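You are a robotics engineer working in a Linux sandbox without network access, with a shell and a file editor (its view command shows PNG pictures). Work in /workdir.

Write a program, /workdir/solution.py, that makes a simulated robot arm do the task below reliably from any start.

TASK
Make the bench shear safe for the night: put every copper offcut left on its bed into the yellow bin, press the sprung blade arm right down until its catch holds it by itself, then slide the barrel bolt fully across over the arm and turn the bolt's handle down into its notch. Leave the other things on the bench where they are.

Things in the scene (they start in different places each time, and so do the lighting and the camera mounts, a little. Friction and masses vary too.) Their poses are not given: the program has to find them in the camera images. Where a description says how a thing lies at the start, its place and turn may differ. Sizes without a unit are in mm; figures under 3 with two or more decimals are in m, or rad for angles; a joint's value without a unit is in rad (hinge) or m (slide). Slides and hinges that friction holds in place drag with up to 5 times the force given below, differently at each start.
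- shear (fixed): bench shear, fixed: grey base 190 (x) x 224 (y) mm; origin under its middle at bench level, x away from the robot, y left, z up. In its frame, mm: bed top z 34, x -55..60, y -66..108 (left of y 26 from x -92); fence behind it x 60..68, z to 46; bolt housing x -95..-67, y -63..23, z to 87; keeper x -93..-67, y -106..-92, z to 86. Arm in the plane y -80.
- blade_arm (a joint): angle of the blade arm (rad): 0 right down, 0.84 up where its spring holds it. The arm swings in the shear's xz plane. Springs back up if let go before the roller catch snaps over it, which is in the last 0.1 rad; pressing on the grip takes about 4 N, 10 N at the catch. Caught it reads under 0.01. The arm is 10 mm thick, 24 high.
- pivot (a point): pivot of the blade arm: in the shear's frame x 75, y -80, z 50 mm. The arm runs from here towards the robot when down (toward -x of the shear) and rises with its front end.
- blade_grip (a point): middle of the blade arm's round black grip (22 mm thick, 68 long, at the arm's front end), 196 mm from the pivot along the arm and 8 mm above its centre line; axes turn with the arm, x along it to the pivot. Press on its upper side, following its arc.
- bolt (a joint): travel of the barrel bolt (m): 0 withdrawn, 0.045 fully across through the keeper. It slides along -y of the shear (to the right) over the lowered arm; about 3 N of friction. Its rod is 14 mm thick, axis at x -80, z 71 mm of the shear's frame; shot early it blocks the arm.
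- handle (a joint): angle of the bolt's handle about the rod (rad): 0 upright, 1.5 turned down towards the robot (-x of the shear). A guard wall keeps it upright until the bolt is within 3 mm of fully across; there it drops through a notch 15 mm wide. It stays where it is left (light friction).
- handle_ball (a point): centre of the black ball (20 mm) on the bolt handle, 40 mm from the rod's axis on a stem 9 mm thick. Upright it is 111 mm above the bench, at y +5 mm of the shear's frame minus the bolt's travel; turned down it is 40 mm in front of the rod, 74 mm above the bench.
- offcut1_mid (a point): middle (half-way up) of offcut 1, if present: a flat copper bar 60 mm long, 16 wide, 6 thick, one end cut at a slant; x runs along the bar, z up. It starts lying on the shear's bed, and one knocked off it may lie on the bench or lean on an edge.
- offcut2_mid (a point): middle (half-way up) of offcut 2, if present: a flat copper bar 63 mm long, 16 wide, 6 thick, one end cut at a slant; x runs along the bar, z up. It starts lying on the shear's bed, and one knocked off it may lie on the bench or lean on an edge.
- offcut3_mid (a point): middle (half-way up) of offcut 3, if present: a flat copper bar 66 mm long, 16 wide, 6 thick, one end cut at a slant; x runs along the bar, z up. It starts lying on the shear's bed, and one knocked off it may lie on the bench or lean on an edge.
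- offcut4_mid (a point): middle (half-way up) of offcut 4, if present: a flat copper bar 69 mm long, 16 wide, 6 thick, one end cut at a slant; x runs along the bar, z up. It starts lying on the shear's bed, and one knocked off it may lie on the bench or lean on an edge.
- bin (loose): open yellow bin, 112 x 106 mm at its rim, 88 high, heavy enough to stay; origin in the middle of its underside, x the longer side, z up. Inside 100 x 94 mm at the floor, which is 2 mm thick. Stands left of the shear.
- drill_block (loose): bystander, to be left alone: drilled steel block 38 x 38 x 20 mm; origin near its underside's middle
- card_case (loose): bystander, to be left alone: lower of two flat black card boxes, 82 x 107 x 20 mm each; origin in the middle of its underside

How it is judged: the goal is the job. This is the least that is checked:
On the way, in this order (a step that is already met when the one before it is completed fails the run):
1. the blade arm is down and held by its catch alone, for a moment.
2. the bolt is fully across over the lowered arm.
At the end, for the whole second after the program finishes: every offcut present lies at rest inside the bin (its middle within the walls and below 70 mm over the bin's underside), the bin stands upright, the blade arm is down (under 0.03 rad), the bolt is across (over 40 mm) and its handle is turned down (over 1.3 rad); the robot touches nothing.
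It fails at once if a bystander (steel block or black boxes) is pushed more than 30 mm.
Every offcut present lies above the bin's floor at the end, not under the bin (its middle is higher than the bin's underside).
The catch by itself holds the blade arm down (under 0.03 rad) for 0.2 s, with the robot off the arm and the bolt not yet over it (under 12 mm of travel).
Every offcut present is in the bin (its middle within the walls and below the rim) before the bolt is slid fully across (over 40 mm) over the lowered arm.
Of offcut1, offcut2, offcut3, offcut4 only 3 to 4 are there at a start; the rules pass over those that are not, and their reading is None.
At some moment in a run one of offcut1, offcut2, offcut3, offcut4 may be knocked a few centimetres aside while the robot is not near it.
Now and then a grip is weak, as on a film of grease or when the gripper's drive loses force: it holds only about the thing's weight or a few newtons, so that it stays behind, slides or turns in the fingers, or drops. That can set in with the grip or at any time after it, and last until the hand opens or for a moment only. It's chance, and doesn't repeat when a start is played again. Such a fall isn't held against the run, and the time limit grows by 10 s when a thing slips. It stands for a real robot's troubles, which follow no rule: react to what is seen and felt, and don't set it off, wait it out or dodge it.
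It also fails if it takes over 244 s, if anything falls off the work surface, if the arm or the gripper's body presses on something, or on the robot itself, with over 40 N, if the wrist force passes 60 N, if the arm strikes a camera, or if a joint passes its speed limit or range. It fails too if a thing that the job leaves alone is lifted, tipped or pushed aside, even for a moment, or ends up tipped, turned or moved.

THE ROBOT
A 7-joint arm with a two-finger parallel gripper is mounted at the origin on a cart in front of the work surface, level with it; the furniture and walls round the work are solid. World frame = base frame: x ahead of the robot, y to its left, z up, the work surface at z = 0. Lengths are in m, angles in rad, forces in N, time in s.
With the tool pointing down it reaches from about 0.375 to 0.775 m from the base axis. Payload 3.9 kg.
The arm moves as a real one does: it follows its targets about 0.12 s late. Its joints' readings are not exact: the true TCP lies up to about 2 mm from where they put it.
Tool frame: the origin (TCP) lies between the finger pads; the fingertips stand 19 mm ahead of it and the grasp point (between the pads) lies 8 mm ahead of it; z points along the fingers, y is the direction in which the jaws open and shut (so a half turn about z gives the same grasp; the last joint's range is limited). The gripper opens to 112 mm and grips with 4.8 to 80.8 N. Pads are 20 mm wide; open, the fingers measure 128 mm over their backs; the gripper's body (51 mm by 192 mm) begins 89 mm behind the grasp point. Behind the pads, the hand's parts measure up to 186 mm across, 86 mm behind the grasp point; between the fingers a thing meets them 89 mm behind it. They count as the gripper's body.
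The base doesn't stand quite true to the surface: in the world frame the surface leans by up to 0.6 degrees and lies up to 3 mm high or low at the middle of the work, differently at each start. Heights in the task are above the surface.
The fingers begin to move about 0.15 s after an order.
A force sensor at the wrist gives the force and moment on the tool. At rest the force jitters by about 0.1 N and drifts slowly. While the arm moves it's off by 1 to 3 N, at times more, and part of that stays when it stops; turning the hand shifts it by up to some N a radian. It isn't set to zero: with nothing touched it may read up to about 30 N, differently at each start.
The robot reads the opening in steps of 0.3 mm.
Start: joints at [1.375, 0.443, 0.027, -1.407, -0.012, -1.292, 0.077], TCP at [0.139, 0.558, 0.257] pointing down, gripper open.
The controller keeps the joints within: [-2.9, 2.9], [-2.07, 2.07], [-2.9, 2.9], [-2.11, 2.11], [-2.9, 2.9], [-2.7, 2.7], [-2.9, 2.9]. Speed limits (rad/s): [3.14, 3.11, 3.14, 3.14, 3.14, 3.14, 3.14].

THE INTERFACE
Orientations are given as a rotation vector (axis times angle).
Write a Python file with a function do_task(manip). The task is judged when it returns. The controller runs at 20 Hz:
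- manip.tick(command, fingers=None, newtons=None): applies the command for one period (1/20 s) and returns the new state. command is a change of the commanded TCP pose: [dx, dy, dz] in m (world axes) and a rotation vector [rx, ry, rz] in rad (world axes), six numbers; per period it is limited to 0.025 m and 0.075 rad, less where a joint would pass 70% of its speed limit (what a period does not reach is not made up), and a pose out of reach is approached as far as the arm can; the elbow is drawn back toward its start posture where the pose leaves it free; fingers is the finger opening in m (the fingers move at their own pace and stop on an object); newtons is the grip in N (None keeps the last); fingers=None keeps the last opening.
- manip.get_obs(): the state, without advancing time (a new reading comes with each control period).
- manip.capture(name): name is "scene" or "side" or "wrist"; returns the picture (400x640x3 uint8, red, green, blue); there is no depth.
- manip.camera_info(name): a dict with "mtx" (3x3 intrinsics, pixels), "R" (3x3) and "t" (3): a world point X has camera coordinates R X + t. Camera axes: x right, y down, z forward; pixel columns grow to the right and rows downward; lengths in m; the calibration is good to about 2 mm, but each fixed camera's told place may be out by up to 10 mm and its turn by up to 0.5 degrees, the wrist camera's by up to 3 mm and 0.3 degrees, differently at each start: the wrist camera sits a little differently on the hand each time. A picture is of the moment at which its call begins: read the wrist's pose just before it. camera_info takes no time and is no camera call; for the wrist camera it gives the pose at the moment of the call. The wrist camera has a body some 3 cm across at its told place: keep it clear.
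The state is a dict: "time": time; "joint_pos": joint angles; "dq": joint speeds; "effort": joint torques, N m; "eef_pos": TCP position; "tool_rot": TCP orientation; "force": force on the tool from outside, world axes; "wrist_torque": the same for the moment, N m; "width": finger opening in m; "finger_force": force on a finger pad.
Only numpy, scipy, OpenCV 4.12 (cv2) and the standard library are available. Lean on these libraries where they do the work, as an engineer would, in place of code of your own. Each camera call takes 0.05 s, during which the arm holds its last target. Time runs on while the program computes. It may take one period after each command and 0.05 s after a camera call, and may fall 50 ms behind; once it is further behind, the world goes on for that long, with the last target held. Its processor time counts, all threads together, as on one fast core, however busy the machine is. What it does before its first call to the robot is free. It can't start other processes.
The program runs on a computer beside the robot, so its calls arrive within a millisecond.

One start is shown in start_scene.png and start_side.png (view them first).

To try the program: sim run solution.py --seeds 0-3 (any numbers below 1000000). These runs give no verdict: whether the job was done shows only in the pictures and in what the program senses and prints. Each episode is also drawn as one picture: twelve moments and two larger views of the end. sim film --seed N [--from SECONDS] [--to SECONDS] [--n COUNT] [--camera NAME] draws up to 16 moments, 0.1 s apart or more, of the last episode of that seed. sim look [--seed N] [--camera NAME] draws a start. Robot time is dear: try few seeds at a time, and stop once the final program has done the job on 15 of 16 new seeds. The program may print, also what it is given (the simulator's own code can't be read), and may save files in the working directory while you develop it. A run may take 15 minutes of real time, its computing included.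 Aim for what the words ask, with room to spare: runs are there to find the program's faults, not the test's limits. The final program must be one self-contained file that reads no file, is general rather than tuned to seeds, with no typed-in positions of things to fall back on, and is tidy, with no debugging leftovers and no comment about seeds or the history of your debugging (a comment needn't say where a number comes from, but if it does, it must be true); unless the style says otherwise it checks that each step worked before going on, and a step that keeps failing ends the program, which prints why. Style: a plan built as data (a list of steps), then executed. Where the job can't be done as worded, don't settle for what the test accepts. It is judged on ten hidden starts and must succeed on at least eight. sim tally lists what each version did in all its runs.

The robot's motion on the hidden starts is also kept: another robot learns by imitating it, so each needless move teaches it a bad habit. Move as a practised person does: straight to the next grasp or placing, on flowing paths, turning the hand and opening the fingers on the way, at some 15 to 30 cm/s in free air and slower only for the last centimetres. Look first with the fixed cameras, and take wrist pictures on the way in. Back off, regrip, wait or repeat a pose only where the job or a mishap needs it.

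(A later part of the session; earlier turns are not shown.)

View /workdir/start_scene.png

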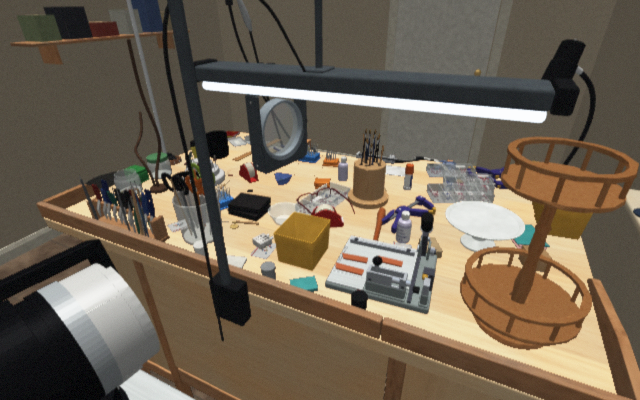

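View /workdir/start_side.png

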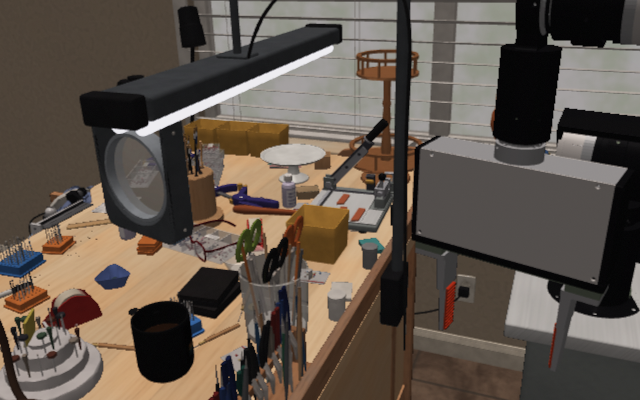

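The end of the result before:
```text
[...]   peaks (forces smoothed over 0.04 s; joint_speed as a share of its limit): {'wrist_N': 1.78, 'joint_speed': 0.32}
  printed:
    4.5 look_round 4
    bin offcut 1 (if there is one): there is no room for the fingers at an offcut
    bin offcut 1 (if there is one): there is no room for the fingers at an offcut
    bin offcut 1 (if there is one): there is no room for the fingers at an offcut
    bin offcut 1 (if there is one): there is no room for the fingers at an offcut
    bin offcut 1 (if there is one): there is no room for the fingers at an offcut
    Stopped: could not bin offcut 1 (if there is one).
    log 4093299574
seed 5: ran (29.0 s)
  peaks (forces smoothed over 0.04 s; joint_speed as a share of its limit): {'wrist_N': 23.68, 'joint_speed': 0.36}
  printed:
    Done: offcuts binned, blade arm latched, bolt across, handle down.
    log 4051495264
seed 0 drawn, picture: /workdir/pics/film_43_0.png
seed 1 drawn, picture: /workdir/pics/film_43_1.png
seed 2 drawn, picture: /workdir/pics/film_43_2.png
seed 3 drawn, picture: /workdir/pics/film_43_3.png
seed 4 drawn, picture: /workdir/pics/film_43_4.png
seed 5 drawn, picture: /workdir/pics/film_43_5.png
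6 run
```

```bash
cd /workdir; python3 an.py 3459348712 18.6 20.4 2; python3 an.py 1004920889 | grep -v glance;python3 an.py 1004920889 14 17 2; python3 an.py 1004920889 22.5 32 2;  python3 an.py 4093299574
```

View /workdir/d/a.png

View /workdir/pics/film_43_2.png

```text
min clear 0.02364094903481483 5.9 gaps []
18.65 [14.5 -6.6 51.9] err [-0.2  1.1 -6.1] F [0. 0. 0.] w 30.0 ff 0.0 cl 55
18.75 [14.4 -5.8 44.5] err [-0.1  0.2 -4. ] F [ 0.1  0.2 -0.1] w 30.0 ff 0.0 cl 53
18.85 [14.3 -5.5 40.1] err [-0.  -0.1 -2.4] F [ 0.2  0.1 -0.2] w 30.0 ff 0.0 cl 53
18.95 [14.4 -5.5 37.9] err [-0.1 -0.1 -1.5] F [-0.   0.1 -0.1] w 30.0 ff 0.0 cl 53
19.05 [14.4 -5.4 37.3] err [-0.2 -0.2 -0.9] F [-0.2 -0.1  0.1] w 30.0 ff 0.0 cl 53
19.15 [14.4 -5.4 37. ] err [-0.1 -0.2 -0.7] F [-0.1 -0.2  0.3] w 30.0 ff 0.0 cl 53
19.25 [14.3 -5.3 36.8] err [-0.1 -0.3 -0.5] F [-0.2 -0.1  0.2] w 22.2 ff 0.0 cl 53
19.35 [14.3 -5.3 36.7] err [-0.  -0.3 -0.4] F [-0.5 -0.1  2.7] w 15.1 ff 25.0 cl 53
19.45 [14.4 -5.3 36.7] err [-0.1 -0.3  0.1] F [-1.   0.2  5.2] w 15.1 ff 25.0 cl 53
19.55 [14.4 -5.4 36.6] err [-0.2 -0.2  4.7] F [ 0.1 -0.1 -0.2] w 15.7 ff 8.4 cl 53
19.65 [11.3 -4.6 39.8] err [ 2.9 -0.9 12. ] F [ 0.5 -0.3 -1.6] w 15.7 ff 6.4 cl 53
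19.75 [10.3 -4.  52.2] err [ 3.3  0.2 13.6] F [-0.6 -0.1 -0.1] w 4.7 ff 0.0 cl 56
19.85 [11.1 -2.9 68.3] err [0.1 8.4 9.5] F [-1.1 -1.4  0.2] w 0.5 ff 0.0 cl 61
19.95 [11.6  0.2 79.2] err [-0.4  5.3  0.7] F [0.3 0.2 0.6] w 0.5 ff 0.0 cl 60
20.05 [10.1  2.5 83.5] err [1.1 3.  3.8] F [-0.4 -0.1 -0.3] w 8.1 ff 0.0 cl 59
20.15 [ 9.7  4.  91.9] err [1.5 1.6 8.1] F [ 0.1 -0.1 -0.9] w 20.1 ff 0.0 cl 58
20.30 [ 12.1   4.3 106.8] err [-0.3 -0.   2.9] F [-0.  -0.7  0.5] w 29.5 ff 0.0 cl 46
20.40 [ 13.2   5.8 110.9] err [-0.8 -4.2 -1.2] F [0.7 0.2 0.7] w 30.0 ff 0.0 cl 42
min clear 0.020948081015471725 11.55 gaps []
look_first 0.00 0.10 [0. 0.] 0.84 
choose_grasp 4.55 4.60 [4.5 0. ] 0.84 
pick 5.60 6.70 [4.5 0. ] 0.84 [ 506.5 -154.8   51.7 1498.6  239.4  -17.3   30. ]
carry_to_bin 6.70 8.55 [4.5 0. ] 0.84 
choose_grasp 8.55 8.60 [4.5 0. ] 0.84 
pick 9.90 10.95 [4.5 0. ] 0.84 [ 555.4 -151.4   51.1 1765.1  157.    30.9   30. ]
carry_to_bin 10.95 12.75 [4.5 0. ] 0.84 
choose_grasp 12.75 12.80 [4.5 0. ] 0.84 
pick 14.35 15.40 [4.5 0. ] 0.84 [ 575.2 -223.3   50.3 1556.5  160.    -2.3   30. ]
carry_to_bin 15.40 15.80 [4.5 0. ] 0.84 
choose_grasp 16.10 16.15 [4.5 0. ] 0.84 
pick 16.30 17.70 [4.5 0. ] 0.84 [ 574.8 -230.8   50.1 1555.6   80.    -1.2   30. ]
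carry_to_bin 17.70 19.80 [4.5 0. ] 0.84 
leave_bed_clear 19.80 21.60 [4.5 0. ] 0.84 
latch_blade 21.60 24.30 [4.5 0. ] 0.0 
take_ball 24.30 26.95 [4.5 0. ] 0.0 
shoot_bolt 24.30 28.30 [45.3  0. ] 0.0 
let_go_ball 29.90 30.85 [ 45. 140.] 0.0 
turn_handle 28.30 30.85 [ 45. 140.] 0.0 
min clear 0.020948081015471725 11.55 gaps []
14.05 [ 17.9  60.2 101.2] err [ -0.3 -19.2  -2. ] F [0. 0. 0.] w 30.0 ff 0.0 cl 29
14.15 [18.6 33.9 98.7] err [ -0.4 -16.7  -3. ] F [ 0.6 -1.6 -0. ] w 30.0 ff 0.0 cl 38
14.30 [18.6  7.1 89.7] err [-0.2 -4.1 -2.3] F [ 1.9 -1.8 -1. ] w 30.0 ff 0.0 cl 47
14.40 [17.7  2.  83.3] err [ 1.7 -3.2 -7.4] F [ 0.5 -0.6 -0.6] w 30.0 ff 0.0 cl 46
14.50 [20.1 -2.6 73.9] err [-0.8  1.3 -9.7] F [ 2.3 -1.  -0.4] w 30.0 ff 0.0 cl 41
14.60 [19.6 -3.5 62.6] err [-0.6  2.2 -8.4] F [ 1.5 -1.5 -0.9] w 30.0 ff 0.0 cl 37
14.70 [18.9 -2.  52.4] err [-0.4  0.8 -6.3] F [ 1.3 -0.7 -1. ] w 30.0 ff 0.0 cl 35
14.80 [18.6 -1.2 44.9] err [-0.2  0.1 -4.2] F [ 1.6 -1.1 -1.1] w 30.0 ff 0.0 cl 33
14.90 [18.4 -1.  40.3] err [-0.1 -0.1 -2.5] F [ 1.3 -1.1 -1.1] w 30.0 ff 0.0 cl 33
15.00 [18.5 -1.  38. ] err [-0.1 -0.1 -1.5] F [ 1.5 -0.9 -1.1] w 30.0 ff 0.0 cl 33
15.10 [18.6 -1.  37.2] err [-0.2 -0.2 -0.9] F [ 1.5 -1.  -0.6] w 30.0 ff 0.0 cl 33
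15.20 [18.5 -1.  36.9] err [-0.2 -0.2 -0.6] F [ 1.7 -1.  -0.7] w 30.0 ff 0.0 cl 33
15.30 [18.5 -0.9 36.7] err [-0.1 -0.3 -0.4] F [ 1.6 -1.  -0.7] w 22.2 ff 0.0 cl 33
15.40 [18.4 -0.8 36.5] err [-0.  -0.3 -0.2] F [ 1.  -0.6  2.9] w 15.4 ff 25.0 cl 33
15.50 [18.5 -0.9 36.4] err [-0.1 -0.3  0.3] F [0.2 0.  7.4] w 15.4 ff 25.3 cl 33
15.60 [18.6 -1.  36.4] err [-0.2 -0.1  4.9] F [ 2.4 -1.1  0.8] w 15.9 ff 6.8 cl 33
15.70 [16.2  0.3 39.8] err [ 2.1 -1.4 12.1] F [ 2.6 -1.3 -2.1] w 15.7 ff 1.3 cl 34
15.80 [14.9  1.4 52. ] err [ 3.3 -0.6 13.7] F [ 1.8 -0.9 -1.8] w 2.6 ff 0.0 cl 36
15.90 [16.7  2.  67.2] err [1.6 2.3 5.3] F [ 1.4 -0.7  0.1] w 0.5 ff 0.0 cl 42
16.00 [17.6  2.8 74.8] err [0.8 1.5 2.2] F [ 2.  -1.1 -1. ] w 3.1 ff 0.0 cl 46
16.10 [17.3  4.1 81.1] err [1.  0.2 6.4] F [ 1.2 -0.5 -2.3] w 14.1 ff 0.0 cl 48
16.25 [18.5  4.3 98. ] err [-0.1  0.   2.6] F [ 2.  -0.9  0.6] w 28.7 ff 0.0 cl 49
16.35 [ 18.9   2.6 104.3] err [-0.3 -0.5  1.7] F [ 1.2 -1.4 -0.4] w 29.8 ff 0.0 cl 43
16.45 [ 20.    0.2 105.8] err [-1.5 -3.2 -6.3] F [ 1.6 -0.2 -0.5] w 30.0 ff 0.0 cl 41
16.55 [ 22.4  -6.1 100.8] err [ -4.   -2.2 -16. ] F [ 1.9 -1.2  0.2] w 30.0 ff 0.0 cl 44
16.65 [22.5 -9.2 87.9] err [ -4.3  -0.9 -18.7] F [ 1.3 -1.1 -0.1] w 30.0 ff 0.0 cl 43
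16.75 [22.4 -9.6 72.7] err [ -4.3  -0.5 -17.2] F [ 2.2 -1.2 -0.9] w 30.0 ff 0.0 cl 43
16.85 [21.3 -9.6 58.1] err [ -3.3  -0.5 -12.5] F [ 2.  -0.6 -1.7] w 30.0 ff 0.0 cl 41
16.95 [19.8 -9.2 47.1] err [-1.9 -0.9 -7.2] F [ 1.4 -0.4 -1.1] w 30.0 ff 0.0 cl 39
min clear 0.020948081015471725 11.55 gaps []
22.55 [-66.6 -80.5 180.1] err [-5.4  0.6 -2.6] F [0. 0. 0.] w 0.5 ff 1.0 cl 75
22.65 [-75.8 -80.4 168.9] err [-5.2  0.5 -3.3] F [0.9 0.4 0. ] w 0.5 ff 1.0 cl 76
22.75 [-84.3 -80.3 156.9] err [-4.9  0.4 -3.9] F [ 2.1  0.5 -1.5] w 0.5 ff 0.9 cl 76
22.85 [-91.7 -80.4 145.3] err [-4.6  0.4 -5.4] F [ 1.8 -0.2 -1.7] w 0.5 ff 0.9 cl 77
22.95 [-98.1 -80.7 134.8] err [-4.4  0.7 -8.5] F [ 1.4 -0.1  0.1] w 0.5 ff 1.0 cl 73
23.05 [-103.5  -80.8  122.5] err [ -4.1   0.7 -10.3] F [ 1.2  0.8 -0.7] w 0.5 ff 1.0 cl 69
23.15 [-108.3  -80.7  108.6] err [ -3.3   0.6 -10.5] F [ 1.6  0.4 -0.9] w 0.5 ff 1.1 cl 65
23.25 [-111.8  -80.5   95.3] err [-2.5  0.5 -9.1] F [1.2 2.5 4.2] w 0.5 ff 3.3 cl 62
23.35 [-114.1  -80.4   84.7] err [-1.7  0.4 -6.4] F [ 2.1 -0.4 -0.1] w 0.5 ff 1.5 cl 60
23.45 [-115.7  -80.3   77.5] err [-0.6  0.3 -3.8] F [ 0.7 -0.4 -1.7] w 0.5 ff 0.7 cl 58
23.55 [-117.3  -80.    72.6] err [ 0.5  0.  -2.9] F [-0.5 -0.5 -2.4] w 0.5 ff 0.0 cl 57
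23.65 [-117.7  -80.    68.7] err [ 0.5  0.  -2.7] F [-0.6 -0.7 -0.5] w 0.5 ff 1.0 cl 57
23.75 [-117.8  -80.    67. ] err [ 0.5  0.1 -1.8] F [-2.6  2.1 13.6] w 0.5 ff 8.2 cl 57
23.85 [-117.8  -80.    67. ] err [1.1 0.1 2.7] F [-2.8  2.2 13.7] w 0.5 ff 8.1 cl 57
23.95 [-118.2  -79.6   69. ] err [ 3.1 -0.3 11. ] F [ 0.2 -0.8 -1.6] w 0.5 ff 0.7 cl 57
24.05 [-119.2  -78.6   78.9] err [ 6.6 -1.2 15.4] F [-0.4  0.2 -3. ] w 0.5 ff 0.0 cl 59
24.15 [-115.9  -80.4   94. ] err [ 7.2  0.5 14.7] F [-1.1 -0.7 -2.6] w 0.5 ff 0.0 cl 62
24.25 [-112.7  -82.   108.7] err [ 8.6  2.2 13.7] F [-0.4 -0.5 -2.5] w 0.5 ff 0.0 cl 66
24.40 [-107.1  -83.   124.3] err [6.9 3.3 7.8] F [-1.2 -0.8 -2.6] w 0.5 ff 0.0 cl 70
24.50 [-102.6  -80.8  131.1] err [4.4 2.7 5.1] F [-1.4 -1.1 -1.5] w 3.1 ff 0.0 cl 72
24.60 [-98.2 -76.6 134.6] err [1.1 2.4 2.4] F [-0.3 -0.9 -1.6] w 14.1 ff 0.0 cl 73
24.70 [-96.8 -71.9 135.5] err [0.9 3.  1.9] F [ 0.1 -1.8 -2.1] w 26.4 ff 0.0 cl 70
24.80 [-95.4 -66.8 136.5] err [0.9 3.6 1.4] F [-0.9 -0.8 -2.3] w 31.3 ff 0.0 cl 66
24.90 [-93.7 -61.4 137.6] err [0.5 3.7 0.9] F [-0.5 -0.7 -2.4] w 31.8 ff 0.0 cl 63
25.00 [-92.  -56.  138.7] err [0.1 3.8 0.2] F [-0.7 -0.  -2.2] w 32.1 ff 0.0 cl 61
25.10 [-90.3 -50.6 139.9] err [-0.3  4.  -0.4] F [-0.4 -0.1 -2.6] w 32.1 ff 0.0 cl 58
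25.20 [-88.5 -45.3 141.1] err [-0.8  4.2 -1.1] F [-0.8 -0.4 -2.2] w 32.1 ff 0.0 cl 55
25.30 [-86.6 -39.9 142.4] err [-1.3  4.4 -1.9] F [-0.4 -1.1 -2.2] w 32.1 ff 0.0 cl 51
25.40 [-84.8 -34.6 143.7] err [-1.9  4.6 -2.7] F [-0.4 -0.4 -2.3] w 32.1 ff 0.0 cl 49
25.50 [-82.9 -29.2 145. ] err [-2.4  4.8 -3.8] F [-0.9 -1.1 -2.6] w 32.1 ff 0.0 cl 46
25.60 [-81.3 -23.7 146. ] err [-2.7  4.8 -4.6] F [-0.8 -0.6 -2.3] w 32.1 ff 0.0 cl 44
25.70 [-80.  -18.  146.9] err [-2.7  4.8 -5.3] F [-0.8 -1.4 -2.6] w 32.1 ff 0.0 cl 43
25.80 [-78.7 -12.4 147. ] err [-2.7  4.6 -5.5] F [-0.4 -0.5 -1.8] w 32.1 ff 0.0 cl 42
25.95 [-78.5  -4.5 145. ] err [-1.9  1.2 -6.2] F [-0.9 -0.8 -3.1] w 32.1 ff 0.0 cl 40
26.05 [-77.3  -3.6 142.3] err [-2.2  1.3 -8.8] F [-0.5 -0.8 -2.6] w 32.1 ff 0.0 cl 38
26.15 [-77.8  -3.4 136.9] err [-1.7  1.6 -9.3] F [-0.1 -0.4 -2.2] w 32.1 ff 0.0 cl 36
26.25 [-78.4  -1.9 130. ] err [-1.2  0.4 -7.7] F [-0.6 -0.8 -2.2] w 32.1 ff 0.0 cl 33
26.35 [-77.8   0.6 122.3] err [-1.9 -1.7 -6.9] F [-0.3 -0.6 -2.5] w 32.1 ff 0.0 cl 30
26.45 [-78.1   1.5 114. ] err [-1.7 -2.2 -5.9] F [-0.2 -0.2 -2.9] w 32.1 ff 0.0 cl 27
26.55 [-79.2   1.  107.2] err [-0.8 -1.5 -3.6] F [-0.9 -0.8 -2.8] w 32.1 ff 0.0 cl 24
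26.65 [-79.8   0.5 103.5] err [-0.3 -1.  -1.4] F [-0.9 -0.8 -3. ] w 32.1 ff 0.0 cl 24
26.75 [-80.    0.1 102.1] err [-0.  -0.6 -0.1] F [-0.6 -0.8 -2.6] w 32.1 ff 0.0 cl 24
26.85 [-80.3   0.  101.1] err [ 0.3 -0.5  0.9] F [-0.6 -0.7 -2.7] w 29.2 ff 0.0 cl 24
26.95 [-80.6   0.4 100.1] err [ 0.5 -0.9  1.9] F [-1.3  1.8  5.3] w 19.1 ff 19.1 cl 25
27.05 [-80.6   0.4 100.1] err [ 0.5 -1.   1.9] F [-1.7  1.9  4.6] w 19.1 ff 18.0 cl 26
27.15 [-80.6  -0.2 100.1] err [ 0.5 -2.6  1.9] F [-2.6  3.1  6.3] w 19.1 ff 18.0 cl 27
27.25 [-80.9  -2.6  99.9] err [ 0.8 -5.   2.1] F [ 1.5  4.  15.7] w 19.1 ff 18.0 cl 28
27.35 [-80.9  -7.6 100.2] err [ 0.8 -6.8  1.8] F [ 0.9  3.6 -2.3] w 19.1 ff 18.0 cl 29
27.45 [-80.9 -13.6 100.6] err [ 0.9 -7.8  1.4] F [  2.3   3.7 -20.8] w 19.1 ff 18.0 cl 31
27.55 [-81.  -20.9 100.6] err [ 1.  -7.4  1.4] F [  2.    3.4 -25.7] w 19.1 ff 18.0 cl 32
27.65 [-81.  -28.2 100.7] err [ 1.  -5.5  1.3] F [  2.2   2.8 -28.4] w 19.1 ff 18.0 cl 34
27.75 [-81.1 -33.6 100.7] err [ 1.  -3.5  1.3] F [  2.    2.7 -31.7] w 19.1 ff 18.0 cl 36
27.85 [-81.1 -36.5 100.8] err [ 1.1 -2.3  1.2] F [  2.    2.6 -35.8] w 19.1 ff 18.0 cl 37
27.95 [-81.1 -38.1 100.9] err [ 1.1 -2.2  1.1] F [  1.7   2.9 -38.6] w 19.1 ff 18.0 cl 38
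28.05 [-81.1 -39.7 101.1] err [ 1.1 -2.2  0.9] F [  0.9   3.1 -39.9] w 19.1 ff 18.0 cl 40
28.15 [-81.1 -40.5 101.2] err [ 1.1 -2.6  0.8] F [  0.1   6.5 -37.4] w 19.1 ff 18.0 cl 41
28.25 [-81.1 -40.6 101.1] err [ 1.1 -3.1  0.9] F [ -0.5   8.9 -31.8] w 19.1 ff 18.0 cl 42
28.35 [-81.1 -40.9 101.3] err [ 1.  -3.   0.7] F [ -1.9  12.1 -16.7] w 19.3 ff 8.0 cl 42
28.45 [-80.9 -40.7 101.2] err [-0.8  0.5  0. ] F [ -2.5   9.4 -13.6] w 19.3 ff 8.0 cl 42
28.55 [-81.  -40.5 101.3] err [-3.1  0.3 -0.1] F [  1.5   6.3 -16.5] w 19.3 ff 8.0 cl 43
28.65 [-82.5 -40.5 101.2] err [-6.6  0.3 -0.7] F [  4.    6.  -14.9] w 19.3 ff 8.0 cl 44
28.75 [-87.1 -40.5 100.7] err [-8.4  0.3 -2.3] F [ 4.9  7.9 -7.4] w 19.3 ff 8.0 cl 46
28.85 [-93.  -40.5  99.2] err [-8.6  0.3 -4.1] F [ 3.   9.4 -0.8] w 19.3 ff 8.0 cl 49
28.95 [-99.4 -40.5  96.3] err [-7.7  0.3 -5.4] F [ 0.9 10.   3.2] w 19.3 ff 8.0 cl 51
29.05 [-105.5  -40.4   91.9] err [-6.2  0.2 -6.2] F [-1.3 11.   4.7] w 19.3 ff 8.0 cl 53
29.15 [-110.3  -40.4   87. ] err [-5.   0.2 -7.2] F [-2.1 11.7  3.8] w 19.3 ff 8.0 cl 54
29.25 [-113.4  -40.4   82.8] err [-4.4  0.2 -9. ] F [-2.7 12.8  3.9] w 19.3 ff 8.0 cl 52
29.35 [-115.6  -40.4   78.9] err [-3.5  0.1 -9.9] F [-4.4 12.1  4.4] w 19.3 ff 8.0 cl 51
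29.45 [-117.3  -40.3   74.7] err [-2.2  0.1 -9.1] F [-5.4 12.7  3.9] w 19.3 ff 8.0 cl 50
29.55 [-118.2  -40.3   71.3] err [-1.4  0.1 -8.3] F [-6.9 12.3  3.3] w 19.3 ff 8.0 cl 49
29.65 [-118.7  -40.3   68.6] err [-1.   0.  -8.1] F [-7.4 12.3  2.7] w 19.3 ff 8.0 cl 49
29.75 [-119.   -40.2   66.1] err [-0.7  0.  -7.7] F [-7.3 12.3  2.4] w 19.3 ff 8.0 cl 48
29.85 [-119.1  -40.2   64.2] err [-0.6  0.  -7. ] F [-7.4 12.2  2.1] w 19.3 ff 8.0 cl 48
29.95 [-119.2  -40.2   63.3] err [-0.5  0.  -6.4] F [-7.2 12.1  1.5] w 19.3 ff 8.0 cl 48
30.05 [-119.   -40.2   63.2] err [-0.1 -0.1  0.4] F [-4.3 10.6 -1.1] w 19.3 ff 8.0 cl 48
30.15 [-119.2  -42.4   63.7] err [ 0.   2.1 -0.2] F [-0.8 -1.1 -2.6] w 26.6 ff 0.0 cl 48
30.25 [-119.   -43.2   65. ] err [-0.2  2.9  0.6] F [-1.1 -0.8 -2.8] w 29.5 ff 0.0 cl 48
30.35 [-118.5  -42.2   68.7] err [-0.6  1.9  4.4] F [-1.  -1.  -3.1] w 30.0 ff 0.0 cl 48
30.45 [-119.2  -41.1   78.2] err [0.2 0.8 7.9] F [-0.2 -1.2 -3.4] w 30.0 ff 0.0 cl 49
30.55 [-118.9  -41.2   92.6] err [-0.   0.9  8.5] F [-0.4 -1.1 -3. ] w 30.0 ff 0.0 cl 51
30.65 [-118.5  -41.6  107.4] err [-0.4  1.3  6.7] F [-0.5 -1.4 -1.8] w 30.0 ff 0.0 cl 53
30.75 [-118.2  -41.4  118.6] err [-0.7  1.1  3. ] F [-0.5 -1.2 -1.8] w 30.0 ff 0.0 cl 54
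min clear 0.0342891136052859 6.15 gaps []
look_first 0.00 0.10 [0. 0.] 0.84 
   3.6 glance [ 570.3 -203.7    3.5 -208.    -0.1   -0.4] 0 [[-29.0, -8.0, 37.0], [-46.0, 74.0, 37.0], [6.0, 75.0, 37.0], [86.0, 240.0, 12.0]]
   4.1 glance [ 569.8 -204.     4.2 -207.9    0.1   -0.7] 1 [[-29.0, -8.0, 37.0], [-46.0, 73.0, 37.0], [6.0, 75.0, 37.0]]
   4.8 glance [ 570.4 -205.2    3.2 -207.9   -0.1   -0.8] 1 [[6.0, 75.0, 37.0], [-46.0, 73.0, 37.0], [-29.0, -8.0, 37.0]]
   5.2 glance [ 569.8 -205.8    3.4 -208.8    0.    -1.2] 1 [[-29.0, -8.0, 37.0], [6.0, 75.0, 37.0], [-46.0, 73.0, 37.0]]
   5.5 glance [ 570.  -205.8    3.4 -209.7    0.    -1.1] 1 [[-29.0, -8.0, 37.0], [-46.0, 74.0, 37.0], [6.0, 75.0, 37.0]]
   6.0 glance [ 571.  -205.8    3.6 -207.8   -0.2   -1.4] 0 [[-46.0, 73.0, 37.0], [6.0, 75.0, 37.0], [103.0, 219.0, 12.0], [-29.0, -8.0, 37.0]]
look_round 4.55 6.20 [1.5 0. ] 0.84 
choose_grasp 6.20 6.55 [1.5 0. ] 0.84 
choose_grasp 6.55 6.90 [1.5 0. ] 0.84 
choose_grasp 6.90 7.25 [1.5 0. ] 0.84 
choose_grasp 7.25 7.60 [1.5 0. ] 0.84 
choose_grasp 7.60 7.95 [1.5 0. ] 0.84
```

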